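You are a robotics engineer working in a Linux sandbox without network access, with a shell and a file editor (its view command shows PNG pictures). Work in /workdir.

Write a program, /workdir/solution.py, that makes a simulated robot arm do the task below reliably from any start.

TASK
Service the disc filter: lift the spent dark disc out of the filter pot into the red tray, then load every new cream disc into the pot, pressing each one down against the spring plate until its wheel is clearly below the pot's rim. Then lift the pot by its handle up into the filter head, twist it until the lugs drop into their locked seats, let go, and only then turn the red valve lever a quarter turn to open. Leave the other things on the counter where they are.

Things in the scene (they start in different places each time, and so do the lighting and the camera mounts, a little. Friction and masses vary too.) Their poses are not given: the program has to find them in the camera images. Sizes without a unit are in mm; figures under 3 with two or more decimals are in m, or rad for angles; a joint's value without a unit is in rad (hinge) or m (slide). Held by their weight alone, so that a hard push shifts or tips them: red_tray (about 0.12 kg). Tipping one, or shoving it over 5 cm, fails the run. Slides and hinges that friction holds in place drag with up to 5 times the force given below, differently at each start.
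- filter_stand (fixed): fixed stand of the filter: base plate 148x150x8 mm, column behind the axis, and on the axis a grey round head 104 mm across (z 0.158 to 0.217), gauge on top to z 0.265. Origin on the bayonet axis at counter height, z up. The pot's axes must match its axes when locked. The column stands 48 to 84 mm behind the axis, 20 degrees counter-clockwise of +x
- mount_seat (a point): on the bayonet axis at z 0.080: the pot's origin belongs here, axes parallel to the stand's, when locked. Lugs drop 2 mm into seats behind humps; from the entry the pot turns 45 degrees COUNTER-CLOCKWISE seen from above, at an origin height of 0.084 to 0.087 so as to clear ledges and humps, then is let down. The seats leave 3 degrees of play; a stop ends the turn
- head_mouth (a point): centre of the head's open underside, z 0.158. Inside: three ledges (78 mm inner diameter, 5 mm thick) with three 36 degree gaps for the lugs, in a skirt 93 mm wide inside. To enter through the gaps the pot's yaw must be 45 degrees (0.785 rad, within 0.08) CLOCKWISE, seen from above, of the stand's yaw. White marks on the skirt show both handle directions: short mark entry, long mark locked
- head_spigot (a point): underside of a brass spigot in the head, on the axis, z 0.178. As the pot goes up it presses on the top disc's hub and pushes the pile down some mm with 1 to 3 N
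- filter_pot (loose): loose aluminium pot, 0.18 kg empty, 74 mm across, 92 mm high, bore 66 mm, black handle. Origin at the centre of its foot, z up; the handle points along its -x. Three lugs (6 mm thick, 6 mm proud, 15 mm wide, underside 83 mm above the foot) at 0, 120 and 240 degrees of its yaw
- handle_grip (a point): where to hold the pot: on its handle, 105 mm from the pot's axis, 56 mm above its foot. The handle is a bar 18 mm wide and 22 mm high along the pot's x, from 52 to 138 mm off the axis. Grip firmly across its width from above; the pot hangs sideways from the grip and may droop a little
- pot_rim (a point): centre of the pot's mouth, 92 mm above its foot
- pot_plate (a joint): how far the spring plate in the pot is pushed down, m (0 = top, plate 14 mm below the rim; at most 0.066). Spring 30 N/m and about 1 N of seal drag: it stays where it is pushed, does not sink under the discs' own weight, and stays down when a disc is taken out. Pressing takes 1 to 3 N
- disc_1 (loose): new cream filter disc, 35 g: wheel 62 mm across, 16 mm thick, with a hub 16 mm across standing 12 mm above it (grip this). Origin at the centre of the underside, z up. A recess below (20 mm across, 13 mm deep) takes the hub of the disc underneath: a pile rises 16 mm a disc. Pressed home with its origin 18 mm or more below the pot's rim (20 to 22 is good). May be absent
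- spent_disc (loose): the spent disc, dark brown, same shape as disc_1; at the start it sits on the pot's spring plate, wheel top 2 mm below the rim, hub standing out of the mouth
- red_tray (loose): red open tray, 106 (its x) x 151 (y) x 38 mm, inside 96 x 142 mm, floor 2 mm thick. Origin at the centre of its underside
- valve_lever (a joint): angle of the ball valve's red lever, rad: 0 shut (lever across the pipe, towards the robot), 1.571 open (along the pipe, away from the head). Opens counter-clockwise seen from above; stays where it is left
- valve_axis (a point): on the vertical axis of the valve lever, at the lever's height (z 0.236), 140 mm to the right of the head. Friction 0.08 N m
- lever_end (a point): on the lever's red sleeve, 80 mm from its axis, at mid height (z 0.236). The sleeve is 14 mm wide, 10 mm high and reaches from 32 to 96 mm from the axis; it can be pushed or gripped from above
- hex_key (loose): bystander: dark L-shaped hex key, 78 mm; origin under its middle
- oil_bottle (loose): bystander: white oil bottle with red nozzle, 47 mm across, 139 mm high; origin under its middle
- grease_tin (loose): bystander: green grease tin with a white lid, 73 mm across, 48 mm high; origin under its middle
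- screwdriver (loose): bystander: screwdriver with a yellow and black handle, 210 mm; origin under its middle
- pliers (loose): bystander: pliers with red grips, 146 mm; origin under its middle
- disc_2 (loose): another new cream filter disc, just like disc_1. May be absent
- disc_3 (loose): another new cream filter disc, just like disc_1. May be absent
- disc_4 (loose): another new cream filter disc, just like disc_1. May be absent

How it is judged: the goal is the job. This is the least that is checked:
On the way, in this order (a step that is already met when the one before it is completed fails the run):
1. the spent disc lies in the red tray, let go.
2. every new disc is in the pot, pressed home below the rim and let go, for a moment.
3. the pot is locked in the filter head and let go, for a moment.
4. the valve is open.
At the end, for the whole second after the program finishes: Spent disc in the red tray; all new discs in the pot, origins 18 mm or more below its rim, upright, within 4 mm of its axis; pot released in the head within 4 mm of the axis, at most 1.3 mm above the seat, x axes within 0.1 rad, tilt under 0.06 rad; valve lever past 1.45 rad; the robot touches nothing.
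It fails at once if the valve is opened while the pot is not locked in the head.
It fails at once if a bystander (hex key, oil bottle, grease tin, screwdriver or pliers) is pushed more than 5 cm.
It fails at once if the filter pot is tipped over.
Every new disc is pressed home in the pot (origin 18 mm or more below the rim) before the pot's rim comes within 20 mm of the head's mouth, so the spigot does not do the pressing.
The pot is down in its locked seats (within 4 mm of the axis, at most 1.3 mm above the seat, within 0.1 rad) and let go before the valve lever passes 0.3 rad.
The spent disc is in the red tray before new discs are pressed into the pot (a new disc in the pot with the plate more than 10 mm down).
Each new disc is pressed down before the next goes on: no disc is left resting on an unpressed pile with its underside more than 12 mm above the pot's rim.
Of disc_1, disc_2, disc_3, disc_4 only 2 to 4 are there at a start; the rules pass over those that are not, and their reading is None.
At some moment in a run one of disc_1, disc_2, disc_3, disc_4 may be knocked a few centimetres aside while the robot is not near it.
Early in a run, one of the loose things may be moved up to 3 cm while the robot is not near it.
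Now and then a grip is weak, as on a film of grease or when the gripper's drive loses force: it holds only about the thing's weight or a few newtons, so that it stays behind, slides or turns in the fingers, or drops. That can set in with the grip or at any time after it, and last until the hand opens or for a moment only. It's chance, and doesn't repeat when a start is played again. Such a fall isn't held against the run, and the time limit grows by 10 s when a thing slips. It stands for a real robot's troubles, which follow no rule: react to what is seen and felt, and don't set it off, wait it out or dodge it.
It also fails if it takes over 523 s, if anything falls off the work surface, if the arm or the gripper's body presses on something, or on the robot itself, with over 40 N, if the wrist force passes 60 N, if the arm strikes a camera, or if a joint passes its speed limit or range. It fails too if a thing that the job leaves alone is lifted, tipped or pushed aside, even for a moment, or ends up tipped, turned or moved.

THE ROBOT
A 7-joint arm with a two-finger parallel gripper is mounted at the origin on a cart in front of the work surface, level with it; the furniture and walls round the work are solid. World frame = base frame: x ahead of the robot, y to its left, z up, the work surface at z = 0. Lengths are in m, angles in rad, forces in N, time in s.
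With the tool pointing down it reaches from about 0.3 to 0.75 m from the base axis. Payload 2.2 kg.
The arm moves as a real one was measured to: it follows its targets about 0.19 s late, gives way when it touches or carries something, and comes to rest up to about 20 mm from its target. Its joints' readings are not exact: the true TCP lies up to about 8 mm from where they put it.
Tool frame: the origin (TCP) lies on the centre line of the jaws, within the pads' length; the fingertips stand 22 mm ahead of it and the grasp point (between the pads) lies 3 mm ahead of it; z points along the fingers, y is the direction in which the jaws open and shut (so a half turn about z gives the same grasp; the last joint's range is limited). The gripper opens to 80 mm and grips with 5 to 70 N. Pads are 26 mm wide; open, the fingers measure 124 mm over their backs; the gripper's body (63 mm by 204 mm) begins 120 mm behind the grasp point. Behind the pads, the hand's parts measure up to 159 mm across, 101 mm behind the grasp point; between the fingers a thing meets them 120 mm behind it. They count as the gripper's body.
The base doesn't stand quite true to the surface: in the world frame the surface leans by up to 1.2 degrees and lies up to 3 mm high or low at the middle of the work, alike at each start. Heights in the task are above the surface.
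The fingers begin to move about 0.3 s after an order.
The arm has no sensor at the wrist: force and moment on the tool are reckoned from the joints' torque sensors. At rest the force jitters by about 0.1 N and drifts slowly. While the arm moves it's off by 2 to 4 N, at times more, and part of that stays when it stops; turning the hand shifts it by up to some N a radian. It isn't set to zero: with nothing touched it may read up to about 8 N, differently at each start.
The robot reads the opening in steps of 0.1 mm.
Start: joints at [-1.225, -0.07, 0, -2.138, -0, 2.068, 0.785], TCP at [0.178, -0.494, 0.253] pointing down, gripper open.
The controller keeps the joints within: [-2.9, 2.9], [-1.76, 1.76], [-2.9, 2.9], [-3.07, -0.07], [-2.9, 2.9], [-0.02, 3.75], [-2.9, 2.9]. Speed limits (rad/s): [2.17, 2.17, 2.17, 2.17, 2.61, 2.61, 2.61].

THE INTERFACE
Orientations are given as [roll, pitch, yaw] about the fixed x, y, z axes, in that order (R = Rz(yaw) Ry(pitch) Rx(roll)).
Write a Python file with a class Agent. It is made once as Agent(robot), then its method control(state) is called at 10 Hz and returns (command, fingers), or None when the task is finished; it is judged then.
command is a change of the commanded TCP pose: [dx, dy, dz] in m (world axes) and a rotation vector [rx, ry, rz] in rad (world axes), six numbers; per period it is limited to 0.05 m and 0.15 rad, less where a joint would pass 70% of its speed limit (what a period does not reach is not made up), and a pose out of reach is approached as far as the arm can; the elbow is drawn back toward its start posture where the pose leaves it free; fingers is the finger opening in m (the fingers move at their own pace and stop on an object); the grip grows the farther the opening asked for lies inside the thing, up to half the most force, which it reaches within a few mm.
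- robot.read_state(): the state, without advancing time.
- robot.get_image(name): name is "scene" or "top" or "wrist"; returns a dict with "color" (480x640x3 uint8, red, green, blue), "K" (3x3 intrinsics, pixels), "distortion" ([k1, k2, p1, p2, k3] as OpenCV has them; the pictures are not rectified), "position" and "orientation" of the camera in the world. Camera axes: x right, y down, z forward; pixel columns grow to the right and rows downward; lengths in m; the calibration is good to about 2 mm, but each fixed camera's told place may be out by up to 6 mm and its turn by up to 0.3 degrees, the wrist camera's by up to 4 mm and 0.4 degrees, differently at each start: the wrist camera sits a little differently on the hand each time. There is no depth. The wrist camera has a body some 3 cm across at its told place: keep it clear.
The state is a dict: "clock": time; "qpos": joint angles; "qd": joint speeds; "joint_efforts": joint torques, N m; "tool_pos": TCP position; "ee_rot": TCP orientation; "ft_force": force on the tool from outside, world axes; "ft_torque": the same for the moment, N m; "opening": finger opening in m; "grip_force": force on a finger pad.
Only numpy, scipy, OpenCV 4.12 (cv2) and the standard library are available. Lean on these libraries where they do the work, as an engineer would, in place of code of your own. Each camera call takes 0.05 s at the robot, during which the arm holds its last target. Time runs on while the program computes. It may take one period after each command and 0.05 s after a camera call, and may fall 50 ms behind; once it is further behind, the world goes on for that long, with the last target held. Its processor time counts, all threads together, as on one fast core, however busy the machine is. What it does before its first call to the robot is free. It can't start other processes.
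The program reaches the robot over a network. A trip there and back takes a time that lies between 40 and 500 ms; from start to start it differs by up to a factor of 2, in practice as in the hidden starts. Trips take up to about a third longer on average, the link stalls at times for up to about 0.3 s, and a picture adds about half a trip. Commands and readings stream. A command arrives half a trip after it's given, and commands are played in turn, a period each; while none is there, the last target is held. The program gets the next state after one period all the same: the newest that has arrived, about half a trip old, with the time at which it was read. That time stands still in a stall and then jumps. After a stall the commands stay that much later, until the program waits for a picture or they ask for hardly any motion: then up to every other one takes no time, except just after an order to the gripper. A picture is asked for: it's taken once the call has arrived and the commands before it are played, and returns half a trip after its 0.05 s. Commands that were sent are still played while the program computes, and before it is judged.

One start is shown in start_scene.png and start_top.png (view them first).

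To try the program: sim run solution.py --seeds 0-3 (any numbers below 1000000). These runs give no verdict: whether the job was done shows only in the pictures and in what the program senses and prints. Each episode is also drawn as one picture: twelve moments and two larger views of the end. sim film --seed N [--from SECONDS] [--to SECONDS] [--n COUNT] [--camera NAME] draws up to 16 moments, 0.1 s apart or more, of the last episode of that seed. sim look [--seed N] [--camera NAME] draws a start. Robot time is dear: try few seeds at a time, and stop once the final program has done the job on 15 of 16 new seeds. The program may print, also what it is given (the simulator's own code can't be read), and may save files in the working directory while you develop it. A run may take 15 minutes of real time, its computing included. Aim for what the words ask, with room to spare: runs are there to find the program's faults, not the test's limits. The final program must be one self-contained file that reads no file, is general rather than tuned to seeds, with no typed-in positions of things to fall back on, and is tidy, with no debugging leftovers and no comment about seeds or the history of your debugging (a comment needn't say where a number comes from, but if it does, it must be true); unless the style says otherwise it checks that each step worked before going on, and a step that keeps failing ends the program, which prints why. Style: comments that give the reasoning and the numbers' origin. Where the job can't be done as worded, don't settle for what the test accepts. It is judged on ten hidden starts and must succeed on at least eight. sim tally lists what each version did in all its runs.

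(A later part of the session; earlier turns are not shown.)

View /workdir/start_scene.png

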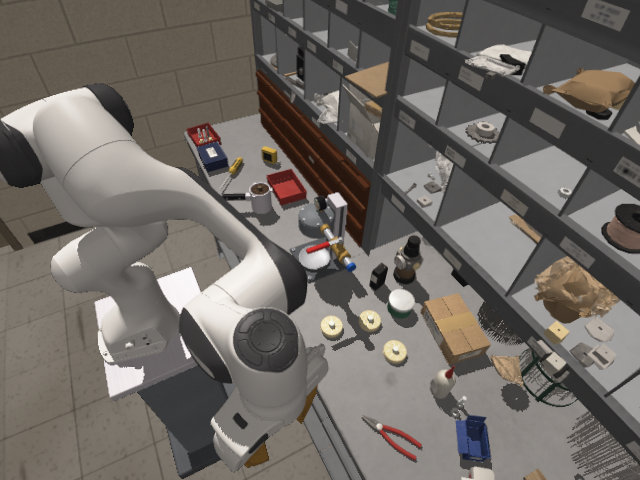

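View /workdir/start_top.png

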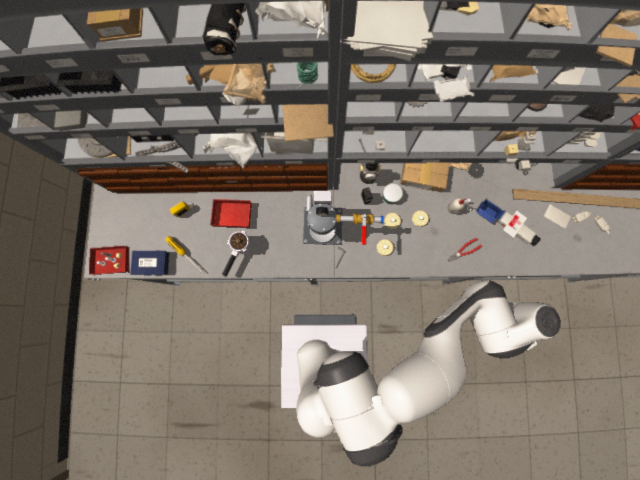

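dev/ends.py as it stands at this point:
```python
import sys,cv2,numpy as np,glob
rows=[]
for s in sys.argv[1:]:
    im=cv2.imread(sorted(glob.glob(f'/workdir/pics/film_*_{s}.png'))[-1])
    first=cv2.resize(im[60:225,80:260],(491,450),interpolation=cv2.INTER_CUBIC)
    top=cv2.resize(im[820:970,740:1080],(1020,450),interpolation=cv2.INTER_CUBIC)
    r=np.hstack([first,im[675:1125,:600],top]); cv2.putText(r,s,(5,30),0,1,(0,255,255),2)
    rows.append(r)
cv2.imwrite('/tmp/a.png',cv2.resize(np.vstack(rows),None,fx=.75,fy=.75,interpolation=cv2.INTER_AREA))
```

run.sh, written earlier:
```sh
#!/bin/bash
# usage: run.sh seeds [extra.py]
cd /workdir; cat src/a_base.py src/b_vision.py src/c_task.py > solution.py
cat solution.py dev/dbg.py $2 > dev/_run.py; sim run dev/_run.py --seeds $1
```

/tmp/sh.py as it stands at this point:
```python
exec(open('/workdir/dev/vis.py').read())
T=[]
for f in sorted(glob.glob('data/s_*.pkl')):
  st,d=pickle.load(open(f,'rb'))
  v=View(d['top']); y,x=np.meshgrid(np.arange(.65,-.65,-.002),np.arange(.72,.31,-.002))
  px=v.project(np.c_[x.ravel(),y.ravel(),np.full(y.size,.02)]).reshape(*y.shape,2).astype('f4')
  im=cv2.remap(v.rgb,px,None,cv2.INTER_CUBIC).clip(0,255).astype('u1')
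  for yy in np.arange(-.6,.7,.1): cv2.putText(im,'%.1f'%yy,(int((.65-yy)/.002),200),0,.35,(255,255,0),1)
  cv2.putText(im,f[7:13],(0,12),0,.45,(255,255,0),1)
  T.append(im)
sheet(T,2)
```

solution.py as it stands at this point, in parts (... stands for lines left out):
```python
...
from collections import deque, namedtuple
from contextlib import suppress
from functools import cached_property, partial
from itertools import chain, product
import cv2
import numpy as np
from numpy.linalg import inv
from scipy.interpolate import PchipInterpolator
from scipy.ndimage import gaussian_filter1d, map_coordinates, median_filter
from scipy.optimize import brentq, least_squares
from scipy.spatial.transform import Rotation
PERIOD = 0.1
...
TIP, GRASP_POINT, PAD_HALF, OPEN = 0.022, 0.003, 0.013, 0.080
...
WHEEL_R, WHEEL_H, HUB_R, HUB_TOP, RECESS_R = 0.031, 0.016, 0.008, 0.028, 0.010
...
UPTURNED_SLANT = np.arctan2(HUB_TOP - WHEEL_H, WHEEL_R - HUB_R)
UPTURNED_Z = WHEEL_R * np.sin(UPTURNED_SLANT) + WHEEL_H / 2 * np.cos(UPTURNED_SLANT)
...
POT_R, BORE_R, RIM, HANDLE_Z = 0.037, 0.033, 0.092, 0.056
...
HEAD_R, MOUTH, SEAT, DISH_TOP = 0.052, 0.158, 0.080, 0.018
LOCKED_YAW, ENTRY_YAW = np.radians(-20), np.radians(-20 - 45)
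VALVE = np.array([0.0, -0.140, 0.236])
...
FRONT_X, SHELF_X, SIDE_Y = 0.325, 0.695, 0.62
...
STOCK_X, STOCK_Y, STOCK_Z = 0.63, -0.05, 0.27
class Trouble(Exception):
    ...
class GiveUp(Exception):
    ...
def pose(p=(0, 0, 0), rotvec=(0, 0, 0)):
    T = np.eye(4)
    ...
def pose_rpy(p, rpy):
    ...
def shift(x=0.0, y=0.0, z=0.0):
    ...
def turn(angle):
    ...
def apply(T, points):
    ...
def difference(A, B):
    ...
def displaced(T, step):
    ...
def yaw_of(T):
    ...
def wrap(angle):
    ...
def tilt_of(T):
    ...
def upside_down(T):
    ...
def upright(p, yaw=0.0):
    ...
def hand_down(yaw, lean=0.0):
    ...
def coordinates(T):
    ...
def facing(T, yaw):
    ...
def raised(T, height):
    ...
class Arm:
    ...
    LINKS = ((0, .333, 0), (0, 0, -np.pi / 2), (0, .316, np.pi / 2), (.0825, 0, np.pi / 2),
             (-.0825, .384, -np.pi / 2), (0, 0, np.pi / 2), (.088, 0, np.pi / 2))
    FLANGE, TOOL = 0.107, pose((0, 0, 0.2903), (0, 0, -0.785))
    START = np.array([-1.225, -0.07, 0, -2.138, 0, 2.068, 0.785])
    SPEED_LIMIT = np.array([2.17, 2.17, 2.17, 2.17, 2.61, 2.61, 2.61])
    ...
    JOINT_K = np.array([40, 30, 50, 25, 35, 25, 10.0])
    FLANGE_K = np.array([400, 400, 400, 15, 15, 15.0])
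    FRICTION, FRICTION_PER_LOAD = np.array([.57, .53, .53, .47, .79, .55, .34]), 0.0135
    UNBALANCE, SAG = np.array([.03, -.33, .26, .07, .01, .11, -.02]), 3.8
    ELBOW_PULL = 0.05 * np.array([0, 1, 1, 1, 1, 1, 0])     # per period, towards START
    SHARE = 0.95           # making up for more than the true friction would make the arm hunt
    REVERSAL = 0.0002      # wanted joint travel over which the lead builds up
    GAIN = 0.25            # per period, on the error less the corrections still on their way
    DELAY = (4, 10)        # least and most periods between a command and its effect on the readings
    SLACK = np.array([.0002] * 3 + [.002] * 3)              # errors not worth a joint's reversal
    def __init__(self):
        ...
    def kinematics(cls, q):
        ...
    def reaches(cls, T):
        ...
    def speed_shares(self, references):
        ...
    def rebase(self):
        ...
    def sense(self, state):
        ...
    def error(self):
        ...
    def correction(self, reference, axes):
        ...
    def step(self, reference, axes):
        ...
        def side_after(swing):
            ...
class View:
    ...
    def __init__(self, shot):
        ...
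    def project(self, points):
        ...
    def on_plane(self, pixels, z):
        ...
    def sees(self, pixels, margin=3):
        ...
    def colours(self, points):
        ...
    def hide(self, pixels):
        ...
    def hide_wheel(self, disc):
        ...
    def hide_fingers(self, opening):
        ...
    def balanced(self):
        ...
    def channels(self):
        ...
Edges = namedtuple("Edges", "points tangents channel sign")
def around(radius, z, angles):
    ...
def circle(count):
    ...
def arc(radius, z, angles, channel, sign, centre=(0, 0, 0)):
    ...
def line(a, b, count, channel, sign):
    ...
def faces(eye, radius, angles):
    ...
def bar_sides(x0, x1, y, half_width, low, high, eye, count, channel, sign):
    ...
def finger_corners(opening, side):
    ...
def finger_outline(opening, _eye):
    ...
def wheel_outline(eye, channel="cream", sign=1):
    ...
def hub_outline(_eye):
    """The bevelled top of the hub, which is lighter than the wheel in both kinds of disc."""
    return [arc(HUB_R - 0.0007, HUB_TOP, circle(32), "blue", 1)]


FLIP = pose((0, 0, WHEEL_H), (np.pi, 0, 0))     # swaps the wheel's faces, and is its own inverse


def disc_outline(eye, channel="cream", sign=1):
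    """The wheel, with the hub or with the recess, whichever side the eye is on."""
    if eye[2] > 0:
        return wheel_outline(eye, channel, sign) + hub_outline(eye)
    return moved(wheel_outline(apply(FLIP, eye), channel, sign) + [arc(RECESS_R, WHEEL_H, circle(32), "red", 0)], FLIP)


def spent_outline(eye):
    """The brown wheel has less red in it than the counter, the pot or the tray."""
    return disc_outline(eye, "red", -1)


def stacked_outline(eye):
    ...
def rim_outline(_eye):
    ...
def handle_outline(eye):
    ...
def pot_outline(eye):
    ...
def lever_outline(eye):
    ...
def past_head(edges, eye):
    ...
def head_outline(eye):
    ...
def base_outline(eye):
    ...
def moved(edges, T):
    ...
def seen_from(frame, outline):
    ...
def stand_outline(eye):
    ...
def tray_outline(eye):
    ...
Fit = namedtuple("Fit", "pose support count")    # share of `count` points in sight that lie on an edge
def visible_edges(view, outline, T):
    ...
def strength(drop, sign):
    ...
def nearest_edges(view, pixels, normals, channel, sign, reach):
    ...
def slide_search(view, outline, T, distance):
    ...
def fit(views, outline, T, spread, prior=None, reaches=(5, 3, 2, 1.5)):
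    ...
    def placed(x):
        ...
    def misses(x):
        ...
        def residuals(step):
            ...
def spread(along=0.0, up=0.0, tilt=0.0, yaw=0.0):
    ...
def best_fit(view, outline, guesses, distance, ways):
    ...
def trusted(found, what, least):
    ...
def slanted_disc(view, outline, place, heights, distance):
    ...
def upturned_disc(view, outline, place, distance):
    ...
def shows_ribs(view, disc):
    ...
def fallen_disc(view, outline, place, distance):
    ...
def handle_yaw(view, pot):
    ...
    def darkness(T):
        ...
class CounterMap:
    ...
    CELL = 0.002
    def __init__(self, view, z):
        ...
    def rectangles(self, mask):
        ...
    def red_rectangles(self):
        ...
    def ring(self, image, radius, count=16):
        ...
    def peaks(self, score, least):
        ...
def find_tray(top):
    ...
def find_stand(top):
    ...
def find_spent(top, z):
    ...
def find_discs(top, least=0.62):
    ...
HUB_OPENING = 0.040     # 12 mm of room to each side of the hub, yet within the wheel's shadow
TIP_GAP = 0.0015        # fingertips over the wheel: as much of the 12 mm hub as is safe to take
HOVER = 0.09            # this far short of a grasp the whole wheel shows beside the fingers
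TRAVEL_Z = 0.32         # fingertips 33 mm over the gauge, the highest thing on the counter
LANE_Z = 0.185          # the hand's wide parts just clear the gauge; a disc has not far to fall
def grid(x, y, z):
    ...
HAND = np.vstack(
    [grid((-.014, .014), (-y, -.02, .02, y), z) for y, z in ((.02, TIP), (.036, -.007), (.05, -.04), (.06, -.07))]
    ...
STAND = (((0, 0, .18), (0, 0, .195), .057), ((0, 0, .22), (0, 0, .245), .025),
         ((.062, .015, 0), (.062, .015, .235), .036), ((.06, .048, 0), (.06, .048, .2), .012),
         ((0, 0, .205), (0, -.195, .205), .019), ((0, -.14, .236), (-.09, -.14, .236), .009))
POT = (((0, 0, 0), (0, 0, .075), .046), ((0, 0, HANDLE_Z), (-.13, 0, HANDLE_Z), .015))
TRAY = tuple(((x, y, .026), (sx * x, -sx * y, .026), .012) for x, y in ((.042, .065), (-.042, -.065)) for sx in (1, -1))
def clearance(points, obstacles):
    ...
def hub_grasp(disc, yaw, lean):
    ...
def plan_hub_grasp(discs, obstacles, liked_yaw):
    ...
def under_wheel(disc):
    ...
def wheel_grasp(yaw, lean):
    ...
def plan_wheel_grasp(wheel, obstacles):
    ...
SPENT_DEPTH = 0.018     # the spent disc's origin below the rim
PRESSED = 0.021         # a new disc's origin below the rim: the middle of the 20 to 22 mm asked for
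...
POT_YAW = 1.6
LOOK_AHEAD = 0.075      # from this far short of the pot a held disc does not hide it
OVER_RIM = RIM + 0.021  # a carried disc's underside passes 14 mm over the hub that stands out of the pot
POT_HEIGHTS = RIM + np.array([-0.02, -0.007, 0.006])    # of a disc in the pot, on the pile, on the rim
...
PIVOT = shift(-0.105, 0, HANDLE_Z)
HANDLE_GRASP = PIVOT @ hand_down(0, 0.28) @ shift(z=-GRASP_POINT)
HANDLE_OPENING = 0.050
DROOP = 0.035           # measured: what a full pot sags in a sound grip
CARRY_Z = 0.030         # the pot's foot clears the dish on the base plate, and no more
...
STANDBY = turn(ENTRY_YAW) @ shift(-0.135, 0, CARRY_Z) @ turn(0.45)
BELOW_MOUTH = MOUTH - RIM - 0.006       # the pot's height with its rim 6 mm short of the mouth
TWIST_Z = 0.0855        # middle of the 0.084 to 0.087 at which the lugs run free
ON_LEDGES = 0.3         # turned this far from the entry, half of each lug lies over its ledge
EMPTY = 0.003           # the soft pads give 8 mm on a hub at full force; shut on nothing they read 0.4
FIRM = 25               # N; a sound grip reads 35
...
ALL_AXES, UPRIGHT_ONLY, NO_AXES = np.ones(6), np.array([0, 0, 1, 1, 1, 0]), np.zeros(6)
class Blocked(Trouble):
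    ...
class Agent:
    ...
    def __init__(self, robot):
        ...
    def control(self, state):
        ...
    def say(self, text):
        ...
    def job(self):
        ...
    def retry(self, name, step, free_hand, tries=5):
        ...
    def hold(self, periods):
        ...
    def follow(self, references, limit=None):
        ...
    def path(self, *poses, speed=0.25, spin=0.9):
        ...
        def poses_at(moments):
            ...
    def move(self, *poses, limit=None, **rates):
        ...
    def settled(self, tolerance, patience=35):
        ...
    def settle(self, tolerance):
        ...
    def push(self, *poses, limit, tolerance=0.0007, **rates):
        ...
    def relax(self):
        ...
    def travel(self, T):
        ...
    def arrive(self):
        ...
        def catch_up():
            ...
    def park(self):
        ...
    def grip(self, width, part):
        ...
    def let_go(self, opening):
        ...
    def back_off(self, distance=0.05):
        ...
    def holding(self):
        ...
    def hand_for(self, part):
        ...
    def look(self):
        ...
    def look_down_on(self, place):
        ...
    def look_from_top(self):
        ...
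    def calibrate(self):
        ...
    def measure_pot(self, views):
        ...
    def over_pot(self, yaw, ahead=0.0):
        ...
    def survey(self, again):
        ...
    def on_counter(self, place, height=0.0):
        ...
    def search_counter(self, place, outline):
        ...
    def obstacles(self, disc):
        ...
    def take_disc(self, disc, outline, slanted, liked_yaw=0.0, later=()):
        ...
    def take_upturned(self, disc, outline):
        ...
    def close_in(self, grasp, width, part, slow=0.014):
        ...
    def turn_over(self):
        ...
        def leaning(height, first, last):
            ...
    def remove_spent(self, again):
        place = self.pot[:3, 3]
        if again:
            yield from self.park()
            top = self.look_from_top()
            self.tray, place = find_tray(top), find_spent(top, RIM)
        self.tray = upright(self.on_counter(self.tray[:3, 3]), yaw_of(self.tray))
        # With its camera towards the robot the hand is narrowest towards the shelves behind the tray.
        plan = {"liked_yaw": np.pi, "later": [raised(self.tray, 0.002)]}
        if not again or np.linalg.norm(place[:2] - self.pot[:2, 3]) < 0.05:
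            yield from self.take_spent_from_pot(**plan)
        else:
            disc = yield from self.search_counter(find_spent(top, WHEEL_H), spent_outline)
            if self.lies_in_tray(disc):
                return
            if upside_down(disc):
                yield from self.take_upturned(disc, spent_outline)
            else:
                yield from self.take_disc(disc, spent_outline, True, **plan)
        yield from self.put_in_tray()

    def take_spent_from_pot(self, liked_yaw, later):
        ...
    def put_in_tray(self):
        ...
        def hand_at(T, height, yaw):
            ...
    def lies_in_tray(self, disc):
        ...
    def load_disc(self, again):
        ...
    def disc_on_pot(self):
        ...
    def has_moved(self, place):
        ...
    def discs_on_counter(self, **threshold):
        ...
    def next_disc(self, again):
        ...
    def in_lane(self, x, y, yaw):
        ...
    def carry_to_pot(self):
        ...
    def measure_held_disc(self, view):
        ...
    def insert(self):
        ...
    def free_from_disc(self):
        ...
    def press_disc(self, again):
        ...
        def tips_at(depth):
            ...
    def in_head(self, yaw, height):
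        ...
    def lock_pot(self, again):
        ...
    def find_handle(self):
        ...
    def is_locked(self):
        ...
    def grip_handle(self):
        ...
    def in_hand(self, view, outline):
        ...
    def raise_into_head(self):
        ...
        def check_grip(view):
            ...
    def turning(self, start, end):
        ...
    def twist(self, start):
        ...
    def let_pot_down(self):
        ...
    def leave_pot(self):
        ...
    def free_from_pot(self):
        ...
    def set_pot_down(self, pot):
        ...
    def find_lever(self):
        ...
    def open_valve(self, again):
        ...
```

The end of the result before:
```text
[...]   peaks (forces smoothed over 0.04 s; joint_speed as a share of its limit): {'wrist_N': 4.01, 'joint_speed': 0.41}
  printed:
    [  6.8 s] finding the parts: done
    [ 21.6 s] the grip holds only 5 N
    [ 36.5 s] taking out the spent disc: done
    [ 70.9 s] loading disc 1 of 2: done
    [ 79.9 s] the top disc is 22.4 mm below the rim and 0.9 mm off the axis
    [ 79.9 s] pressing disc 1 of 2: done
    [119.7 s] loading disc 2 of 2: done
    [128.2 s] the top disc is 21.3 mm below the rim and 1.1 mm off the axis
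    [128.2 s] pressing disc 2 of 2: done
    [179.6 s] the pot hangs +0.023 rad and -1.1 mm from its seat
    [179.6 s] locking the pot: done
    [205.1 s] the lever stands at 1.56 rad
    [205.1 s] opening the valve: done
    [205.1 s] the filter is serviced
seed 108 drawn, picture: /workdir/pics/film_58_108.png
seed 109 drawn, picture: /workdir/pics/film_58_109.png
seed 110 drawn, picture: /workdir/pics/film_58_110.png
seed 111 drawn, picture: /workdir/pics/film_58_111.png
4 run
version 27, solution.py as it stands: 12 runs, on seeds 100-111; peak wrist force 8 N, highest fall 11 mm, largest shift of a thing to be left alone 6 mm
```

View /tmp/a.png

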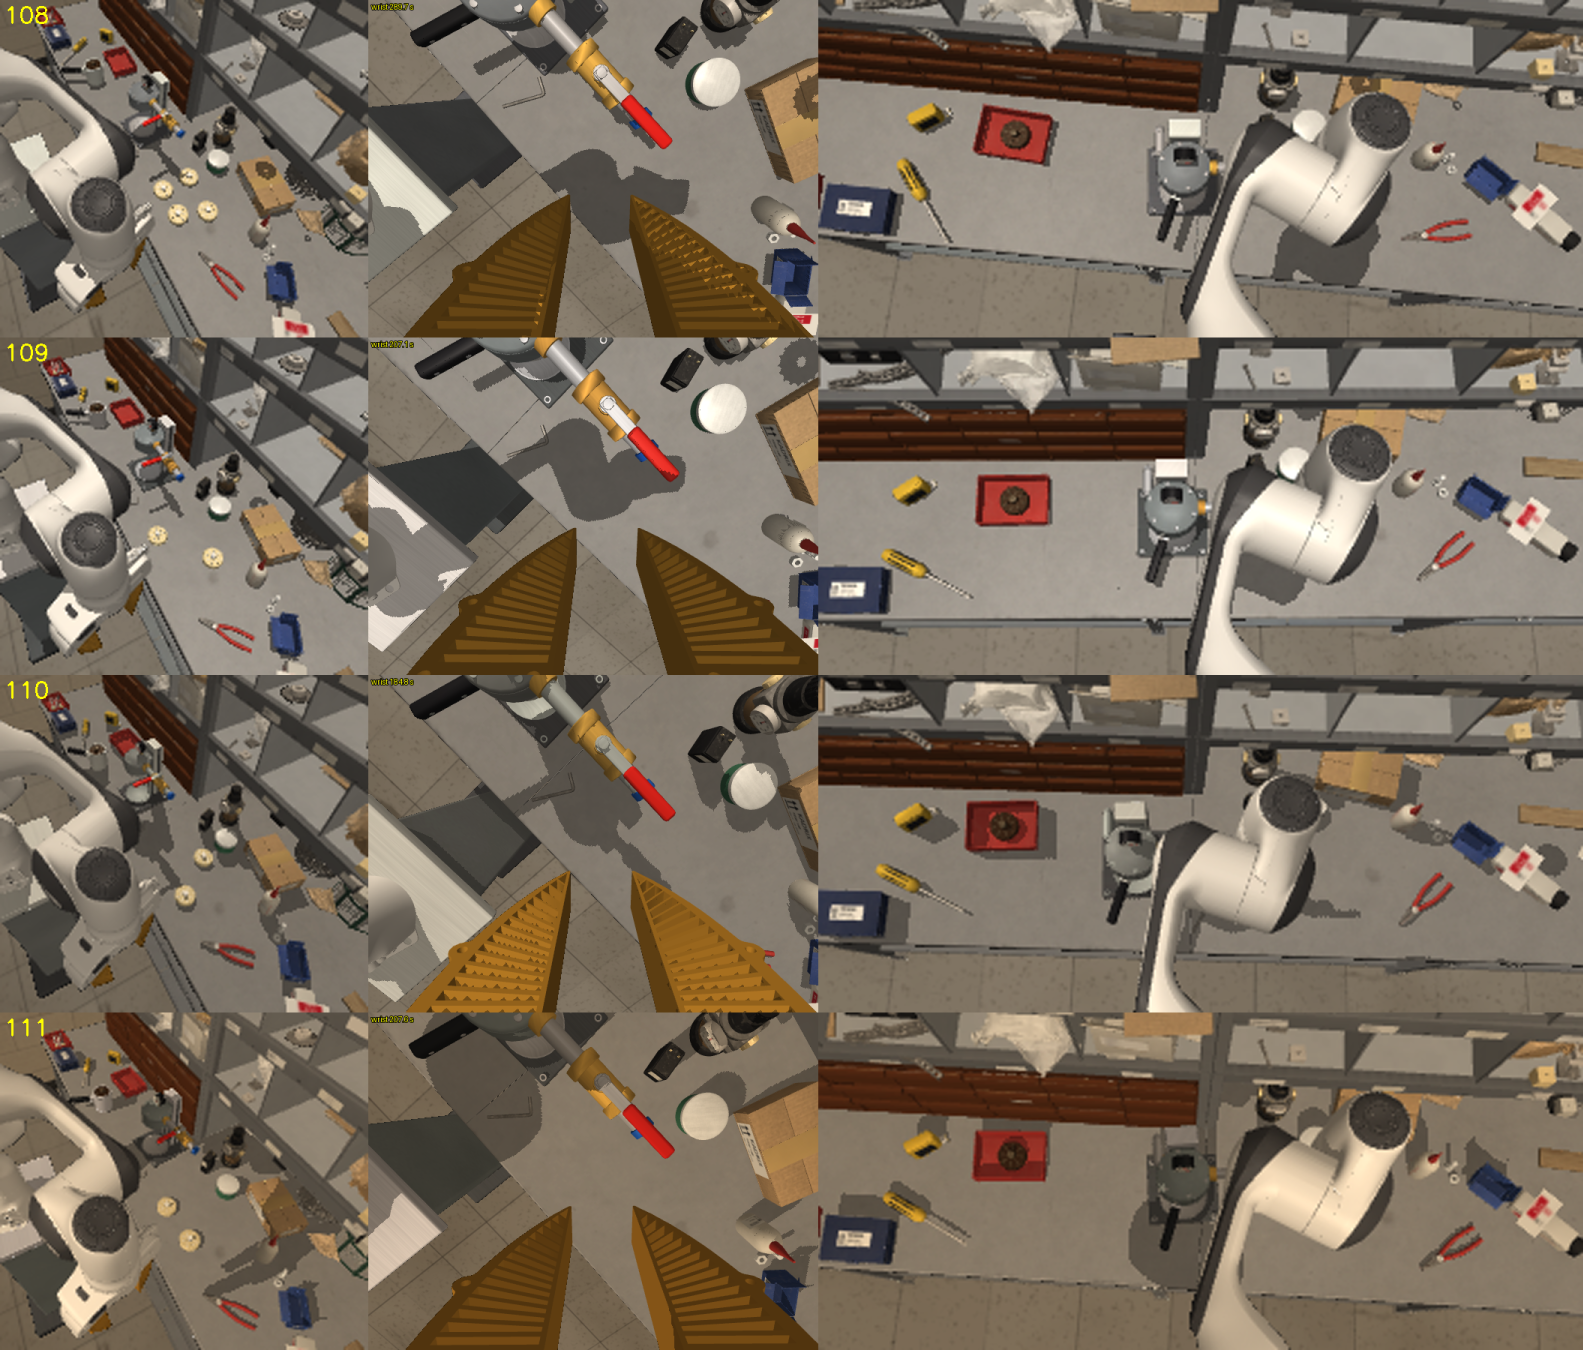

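```bash
cd /workdir && sim film --seed 109 --from 132 --to 141 --n 12 --camera wrist; sim run solution.py --seeds 112-115; sim tally | tail -1; python3 dev/ends.py 112 113 114 115
```

```text
picture: /workdir/pics/part_6_109.png
seed 112: ran (199.15 s, 2.58 s of it while the program computed)
  peaks (forces smoothed over 0.04 s; joint_speed as a share of its limit): {'wrist_N': 4.04, 'joint_speed': 0.43}
  printed:
    [  8.3 s] finding the parts: done
    [ 35.9 s] taking out the spent disc: done
    [ 70.6 s] loading disc 1 of 2: done
    [ 79.6 s] the top disc is 21.6 mm below the rim and 0.6 mm off the axis
    [ 79.6 s] pressing disc 1 of 2: done
    [112.6 s] loading disc 2 of 2: done
    [121.3 s] the top disc is 20.8 mm below the rim and 1.1 mm off the axis
    [121.3 s] pressing disc 2 of 2: done
    [172.5 s] the pot hangs +0.016 rad and -1.5 mm from its seat
    [172.5 s] locking the pot: done
    [196.7 s] the lever stands at 1.56 rad
    [196.7 s] opening the valve: done
    [196.7 s] the filter is serviced
seed 113: ran (366.28 s, 7.27 s of it while the program computed)
  peaks (forces smoothed over 0.04 s; joint_speed as a share of its limit): {'wrist_N': 3.26, 'joint_speed': 0.44}
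  printed:
    [  8.5 s] finding the parts: done
    [ 34.6 s] taking out the spent disc: done
    [ 66.3 s] loading disc 1 of 2: done
    [ 74.9 s] the top disc is 21.2 mm below the rim and 0.4 mm off the axis
    [ 74.9 s] pressing disc 1 of 2: done
    [ 82.4 s] the disc lies upside down
    [141.4 s] loading disc 2 of 2: the disc has fallen back upside down
    [148.5 s] the disc lies upside down
    [201.3 s] loading disc 2 of 2: the disc has fallen back upside down
    [208.2 s] the disc lies upside down
    [265.0 s] loading disc 2 of 2: the disc has fallen back upside down
    [271.9 s] the disc lies upside down
    [325.9 s] loading disc 2 of 2: the disc has fallen back upside down
    [332.7 s] the disc lies upside down
    [362.9 s] loading disc 2 of 2: cannot make out the upturned disc in the wrist picture
    [364.1 s] giving up: loading disc 2 of 2 failed 5 times
seed 114: ran (349.42 s, 7.15 s of it while the program computed)
  peaks (forces smoothed over 0.04 s; joint_speed as a share of its limit): {'wrist_N': 1.93, 'joint_speed': 0.43}
  printed:
    [  7.9 s] finding the parts: done
    [ 33.7 s] taking out the spent disc: done
    [ 68.2 s] loading disc 1 of 2: done
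    [ 77.0 s] the top disc is 21.6 mm below the rim and 0.2 mm off the axis
    [ 77.0 s] pressing disc 1 of 2: done
    [ 85.4 s] the disc lies upside down
    [138.5 s] loading disc 2 of 2: the disc has fallen back upside down
    [145.6 s] the disc lies upside down
    [196.6 s] loading disc 2 of 2: the disc has fallen back upside down
    [203.7 s] the disc lies upside down
    [227.2 s] loading disc 2 of 2: cannot make out the upturned disc in the wrist picture
    [236.0 s] the disc lies upside down
    [288.1 s] loading disc 2 of 2: the disc has fallen back upside down
    [295.4 s] the disc lies upside down
    [346.7 s] loading disc 2 of 2: the disc has fallen back upside down
    [346.7 s] giving up: loading disc 2 of 2 failed 5 times
seed 115: ran (294.43 s, 3.84 s of it while the program computed)
  peaks (forces smoothed over 0.04 s; joint_speed as a share of its limit): {'wrist_N': 5.12, 'joint_speed': 0.43}
  printed:
    [  8.0 s] finding the parts: done
    [ 34.7 s] taking out the spent disc: done
    [ 71.5 s] loading disc 1 of 4: done
    [ 81.1 s] the top disc is 21.2 mm below the rim and 0.4 mm off the axis
    [ 81.1 s] pressing disc 1 of 4: done
    [114.9 s] loading disc 2 of 4: done
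    [123.5 s] the top disc is 21.3 mm below the rim and 0.6 mm off the axis
    [123.5 s] pressing disc 2 of 4: done
    [137.3 s] the grip holds only 24 N
    [159.2 s] loading disc 3 of 4: done
    [168.1 s] the top disc is 20.8 mm below the rim and 0.3 mm off the axis
    [168.1 s] pressing disc 3 of 4: done
    [207.2 s] loading disc 4 of 4: done
    [216.2 s] the top disc is 21.0 mm below the rim and 0.1 mm off the axis
    [216.2 s] pressing disc 4 of 4: done
    [267.3 s] the pot hangs +0.024 rad and -1.0 mm from its seat
    [267.3 s] locking the pot: done
    [292.0 s] the lever stands at 1.56 rad
    [292.0 s] opening the valve: done
    [292.0 s] the filter is serviced
seed 112 drawn, picture: /workdir/pics/film_62_112.png
seed 113 drawn, picture: /workdir/pics/film_62_113.png
seed 114 drawn, picture: /workdir/pics/film_62_114.png
seed 115 drawn, picture: /workdir/pics/film_62_115.png
4 run
version 27, solution.py as it stands: 16 runs, on seeds 100-115; peak wrist force 8 N, highest fall 11 mm, largest shift of a thing to be left alone 6 mm
```

View /workdir/pics/part_6_109.png

```bash
cd /workdir && sim film --seed 113 --from 78 --to 142 --n 16 --camera wrist; sim film --seed 114 --from 81 --to 140 --n 16 --camera wrist; cat dev/dbg.py dev/vis.py dev/inject.py; ls data | tail -50
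```

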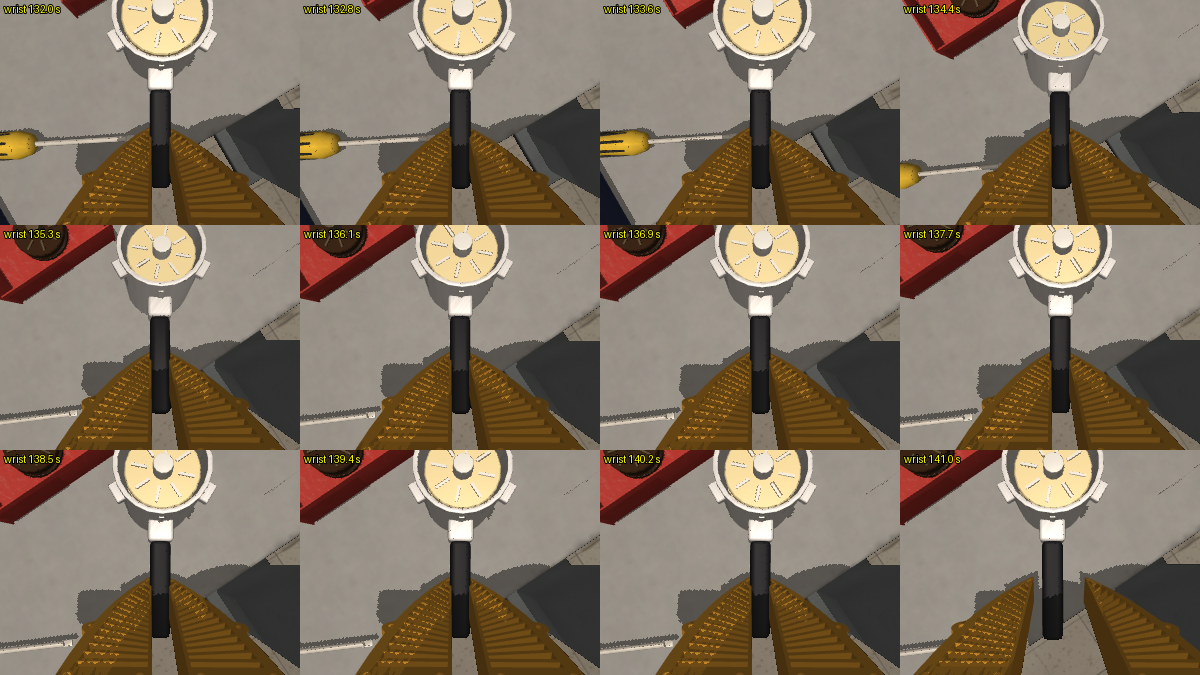

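```text
picture: /workdir/pics/part_7_113.png
picture: /workdir/pics/part_8_114.png

# ---- development logging
import pickle as _pk, traceback as _tb, sys as _sys
_L={'log':[],'fits':[],'views':[],'say':[]}
_vi=View.__init__
def _vinit(self,shot):
    _vi(self,shot); self.id=len(_L['views']); _L['views'].append([shot,self,_A[0].arm.state['clock']])
View.__init__=_vinit
_fit=fit
def fit(views,outline,T,spread,prior=None,**k):
    r=_fit(views,outline,T,spread,prior,**k)
    vis=[]
    for v in views:
        P,px,n,ch,sg=visible_edges(v,outline,r.pose)
        off,w=nearest_edges(v,px,n,ch,sg,1.5) if len(P) else (np.zeros(0),np.zeros(0))
        vis.append((v.id,px,(w>0)&(abs(off)<1)))
    _L['fits'].append((_A[0].arm.state['clock'],(getattr(outline,'__name__',None) or outline.func.__name__).strip('<>'),T,r.pose,r.support,r.count,vis,np.array(spread),prior))
    return r
_A=[]
_Agent=Agent
class Agent(_Agent):
    def __init__(s,robot):
        super().__init__(robot); _A.append(s)
    def say(s,t):
        _L['say'].append((s.arm.state['clock'],t)); super().say(t)
    def dump(s):
        _L['views']=[(a,v.camera,v.tool,v.free,t) for a,v,t in _L['views']]; _L['mount']=(s.told_mount,s.mount)
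        name='r_%d'%int(_L['views'][1][0]['position'][0]*1e6); print(name)
        _pk.dump(_L,open('/workdir/data/'+name+'.pkl','wb'))
    def control(s,st):
        try: r=super().control(st)
        except Exception: _tb.print_exc(file=_sys.stdout); r=None
        if st['clock']>515: r=None
        if r is None: s.dump(); return None
        g=s.steps; names=[]
        while g is not None and hasattr(g,'gi_code'): names.append(g.gi_code.co_name); g=g.gi_yieldfrom
        _L['log'].append((st,s.arm.reference,s.arm.bias.copy(),s.fingers,'/'.join(names[2:]),r[0]))
        return r
import sys,glob,time; sys.path.insert(0,'/workdir/dev')
from lib import *
exec(open('/workdir/src/a_base.py').read()+open('/workdir/src/b_vision.py').read())
def draw(view,items,box=None,s=2):
    im=cv2.resize((view.rgb*(.6+.4*view.free[...,None])).astype('u1'),None,fx=s,fy=s,interpolation=cv2.INTER_CUBIC); allp=[]
    for outline,T in items:
        P,px,n,ch,sg=visible_edges(view,outline,T)
        if not len(P): continue
        off,w=nearest_edges(view,px,n,ch,sg,1.5); allp.append(px)
        for p,o,ww in zip(px,off,w): cv2.circle(im,tuple(((p+.5)*s-.5).round().astype(int)),1,(0,255,0) if ww>0 and abs(o)<1 else (255,0,255),-1)
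    if box:
        c=(np.vstack(allp).min(0)+np.vstack(allp).max(0))/2*s if allp else np.array([320.,240])*s
        im=cv2.getRectSubPix(im,(box,box),tuple(c.round()+.5))
    return im
def sheet(T,n,p='/tmp/a.png'):
    T=list(T)+[T[0]*0]*(-len(T)%n); save(p,np.vstack([np.hstack(T[i:i+n]) for i in range(0,len(T),n)]))
def calib(shot,st):
    v=View(shot); tool=pose_rpy(st['tool_pos'],st['ee_rot']); told=inv(tool)@v.camera; o=partial(finger_outline,min(st['opening'],.08))
    T,_=slide_search(v,o,tool,.008); f=fit([v],o,T,[.004,.004,.004,0,0,.007],prior=tool)
    return told,inv(f.pose)@v.camera,f,v,o
def wview(shot,told,mount,op=.08):
    v=View(shot); v.tool=v.camera@inv(told); v.camera=v.tool@mount
    v.hide_fingers(op); return v
def load(i):
    L=pickle.load(open('/workdir/data/r_%s.pkl'%i,'rb')); V=[]
    for shot,cam,tool,free,t in L['views']:
        v=View(shot); v.camera,v.tool,v.free,v.t=cam,tool,free,t; V.append(v)
    return L,V
def at(V,t): return min(V,key=lambda v:abs(v.t-t))

# ---- development fault injection: FAULTS = [(name, condition(agent, where), action, seconds)]
_Agent2=Agent
class Agent(_Agent2):
    k=0; until=None
    def control(s,st):
        if s.until is not None and FAULTS[s.k][2]=='grease' and st['opening']>.003: st=dict(st,grip_force=35.)
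        if getattr(s,'mask',0)>st['clock']: st=dict(st,grip_force=35.)
        if s.until is not None and FAULTS[s.k][2]=='jam': st=dict(st,ft_force=st['ft_force']+[0,0,20.])
        r=super().control(st)
        if r is None or s.k>=len(FAULTS): return r
        name,cond,act,dur=FAULTS[s.k]
        if s.until is None and s.held is not None and cond(s,_L['log'][-1][4],s.arm.reference@s.held):
            s.until=st['clock']+dur; s.say('>>> inject '+name)
            if act=='block':
                f=s.follow
                def once(refs,limit=None):
                    del s.follow
                    raise Blocked('injected'); yield
                s.follow=once
        if s.until is not None:
            if st['clock']>s.until or s.fingers>0: s.until=None; s.k+=1; s.mask=st['clock']+2*(act in('grease','drop'))
            elif act=='drop': s.mask=st['clock']+2; return r[0],0.034
            elif act in('grease','weak'): return r[0],0.0178
            elif act=='jam':
                return r
        if act=='force' and s.until is not None: pass
        return r
def dxy(a,b): return np.linalg.norm((a-b)[:2,3])
c0.pkl
c1.pkl
p0.pkl
p1.pkl
p2_-19.pkl
p2_-8.pkl
p3_-262.pkl
r_224403.pkl
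r_226835.pkl
r_229978.pkl
r_231461.pkl
r_234626.pkl
r_236525.pkl
r_239493.pkl
r_250173.pkl
r_250343.pkl
s_224403.pkl
s_225606.pkl
s_226225.pkl
s_226835.pkl
s_227397.pkl
s_229978.pkl
s_231461.pkl
s_234626.pkl
s_236525.pkl
s_239493.pkl
s_249893.pkl
s_250173.pkl
s_250343.pkl
s_251173.pkl
s_251711.pkl
s_252041.pkl
```

View /workdir/pics/part_7_113.png

View /workdir/pics/part_8_114.png

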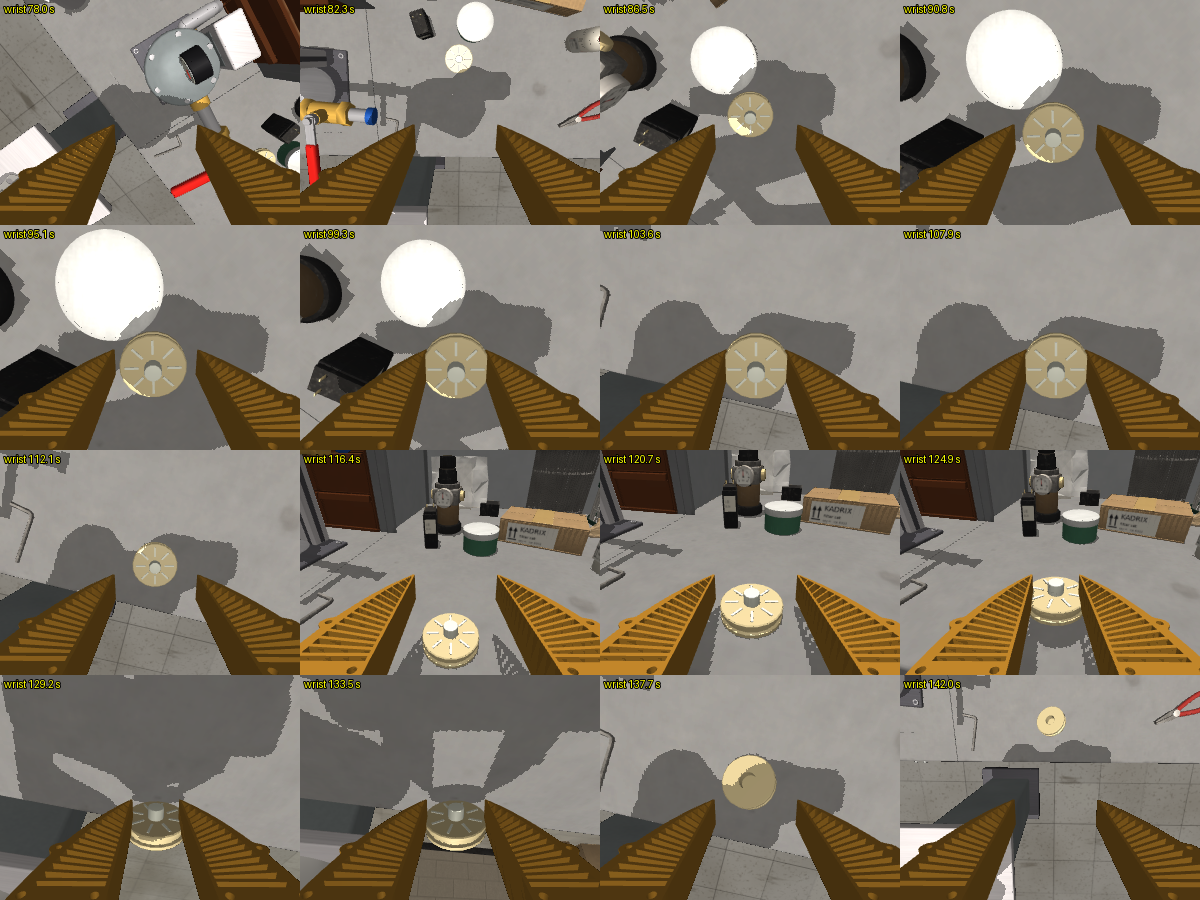

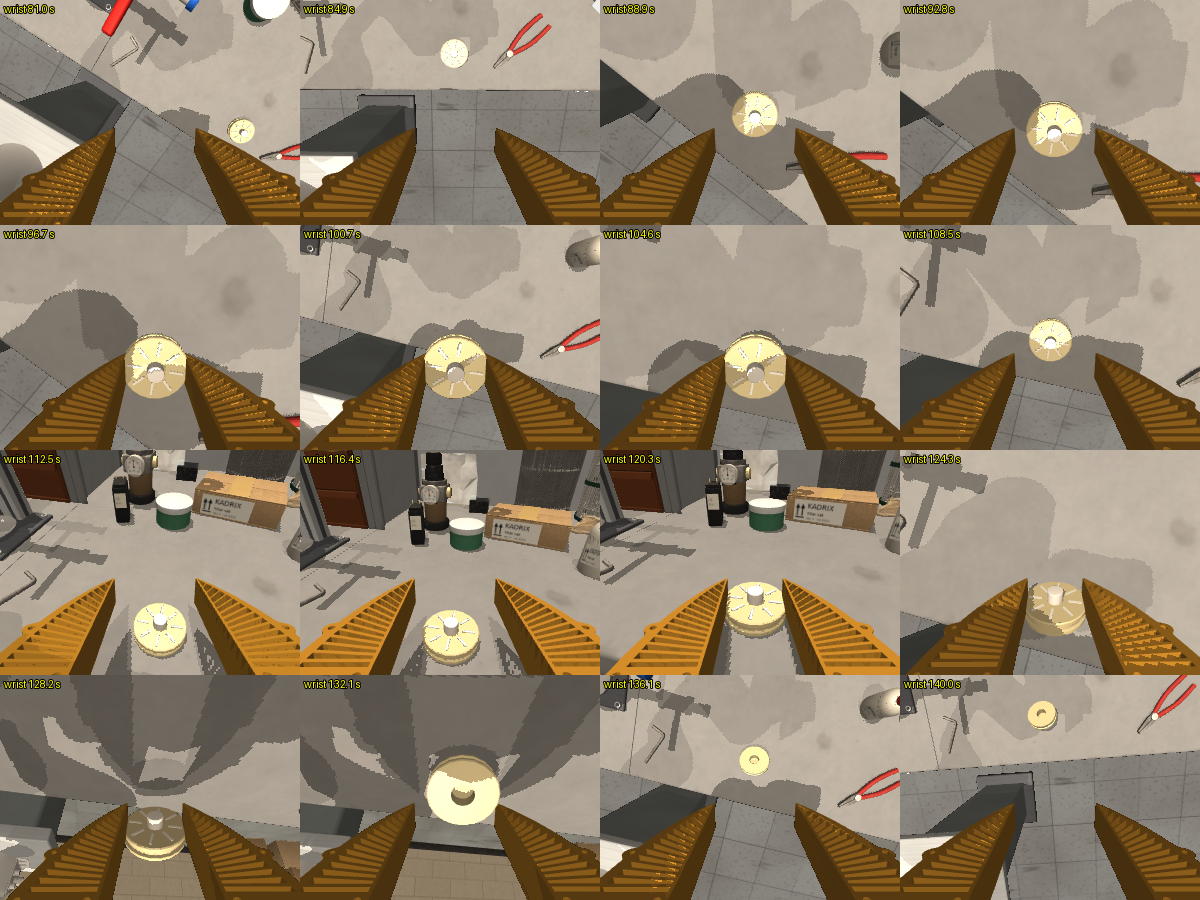

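```bash
cd /workdir && cat > dev/x_ribs.py <<'EOF'

_Agent3=Agent
class Agent(_Agent3):
    def job(s):
        yield from s.retry("finding the parts", s.survey, s.park)
        P=sorted(s.places,key=lambda p:-p[1])
        for p in (P[0],P[-1]):
            yield from s.look_down_on(p)
        yield from s.move(raised(s.arm.reference,-0.15)); yield from s.settle(.006); yield from s.look()
        _L['places']=[s.on_counter(p) for p in s.places]
    def dump(s):
        _L['views']=[(a,v.camera,v.tool,v.free,t) for a,v,t in _L['views']]
        name='r_b%d'%int(_L['views'][1][0]['position'][0]*1e6); print(name)
        _pk.dump(_L,open('/workdir/data/'+name+'.pkl','wb'))
EOF
dev/run.sh 107-114 dev/x_ribs.py | grep -E "seed .*ran|r_b"
```

```text
seed 107: ran (15.98 s, 0.42 s of it while the program computed)
    r_b226945
seed 108: ran (17.77 s, 0.41 s of it while the program computed)
    r_b228935
seed 109: ran (17.21 s, 0.42 s of it while the program computed)
    r_b229393
seed 110: ran (19.69 s, 0.42 s of it while the program computed)
    r_b226926
seed 111: ran (19.82 s, 0.43 s of it while the program computed)
    r_b256367
seed 112: ran (20.77 s, 0.39 s of it while the program computed)
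    r_b229735
seed 113: ran (22.36 s, 0.4 s of it while the program computed)
    r_b260905
seed 114: ran (21.55 s, 0.39 s of it while the program computed)
    r_b236304
```

```bash
cd /workdir && cat > dev/ribs_data.py <<'EOF'
exec(open('/workdir/dev/vis.py').read())
D=[]
for f in sorted(glob.glob('/workdir/data/r_b*.pkl')):
    i=f.split('r_')[-1][:-4]; L,V=load(i)
    for v in V[-3:]:
        for p in L['places']:
            px=v.project([p])
            if not v.sees(px,45)[0]: continue
            r=slanted_disc(v,disc_outline,p,p[2]+np.array([0,.012]),.03)
            if r.count<100: continue
            D.append((i,v,r,1))
for i in ('224403','236525','229978','250343','250173','239493','231461'):
    L,V=load(i); last=None
    for t,name,T,P,sup,cnt,vis,sp,pr in L['fits']:
        if name in('disc_outline','spent_outline') and sup>.6 and cnt>90 and vis[0][0]!=last:
            last=vis[0][0]
            c=[f for f in L['fits'] if f[6][0][0]==last and f[1]==name]
            b=max(c[:4],key=lambda f:f[4])
            D.append((i,V[last],Fit(b[3],b[4],b[5]),None))
for d in D:
    d[1].__dict__.pop('channels',None); d[1].__dict__.pop('balanced',None)
pickle.dump([(i,dict(v.__dict__,rgb=v.rgb.astype('u1')),tuple(r),l) for i,v,r,l in D],open('/workdir/data/ribs.pkl','wb'))
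T=[]
for k,(i,v,r,l) in enumerate(D):
    c=v.project([apply(r.pose,(0,0,.016))])[0]; s=int(.08*v.K[0,0]/np.linalg.norm(r.pose[:3,3]-v.camera[:3,3]))
    im=cv2.resize(cv2.getRectSubPix(v.rgb.astype('u1'),(s,s),tuple(c)),(140,140),interpolation=cv2.INTER_CUBIC)
    cv2.putText(im,'%d %d %.2f'%(k,shows_ribs(v,r.pose),r.support),(2,12),0,.42,(0,0,255) if shows_ribs(v,r.pose) else (255,0,0),1); T.append(im)
sheet(T,11); print(len(T))
EOF
python3 dev/ribs_data.py
```

View /tmp/a.png

```text
81
```

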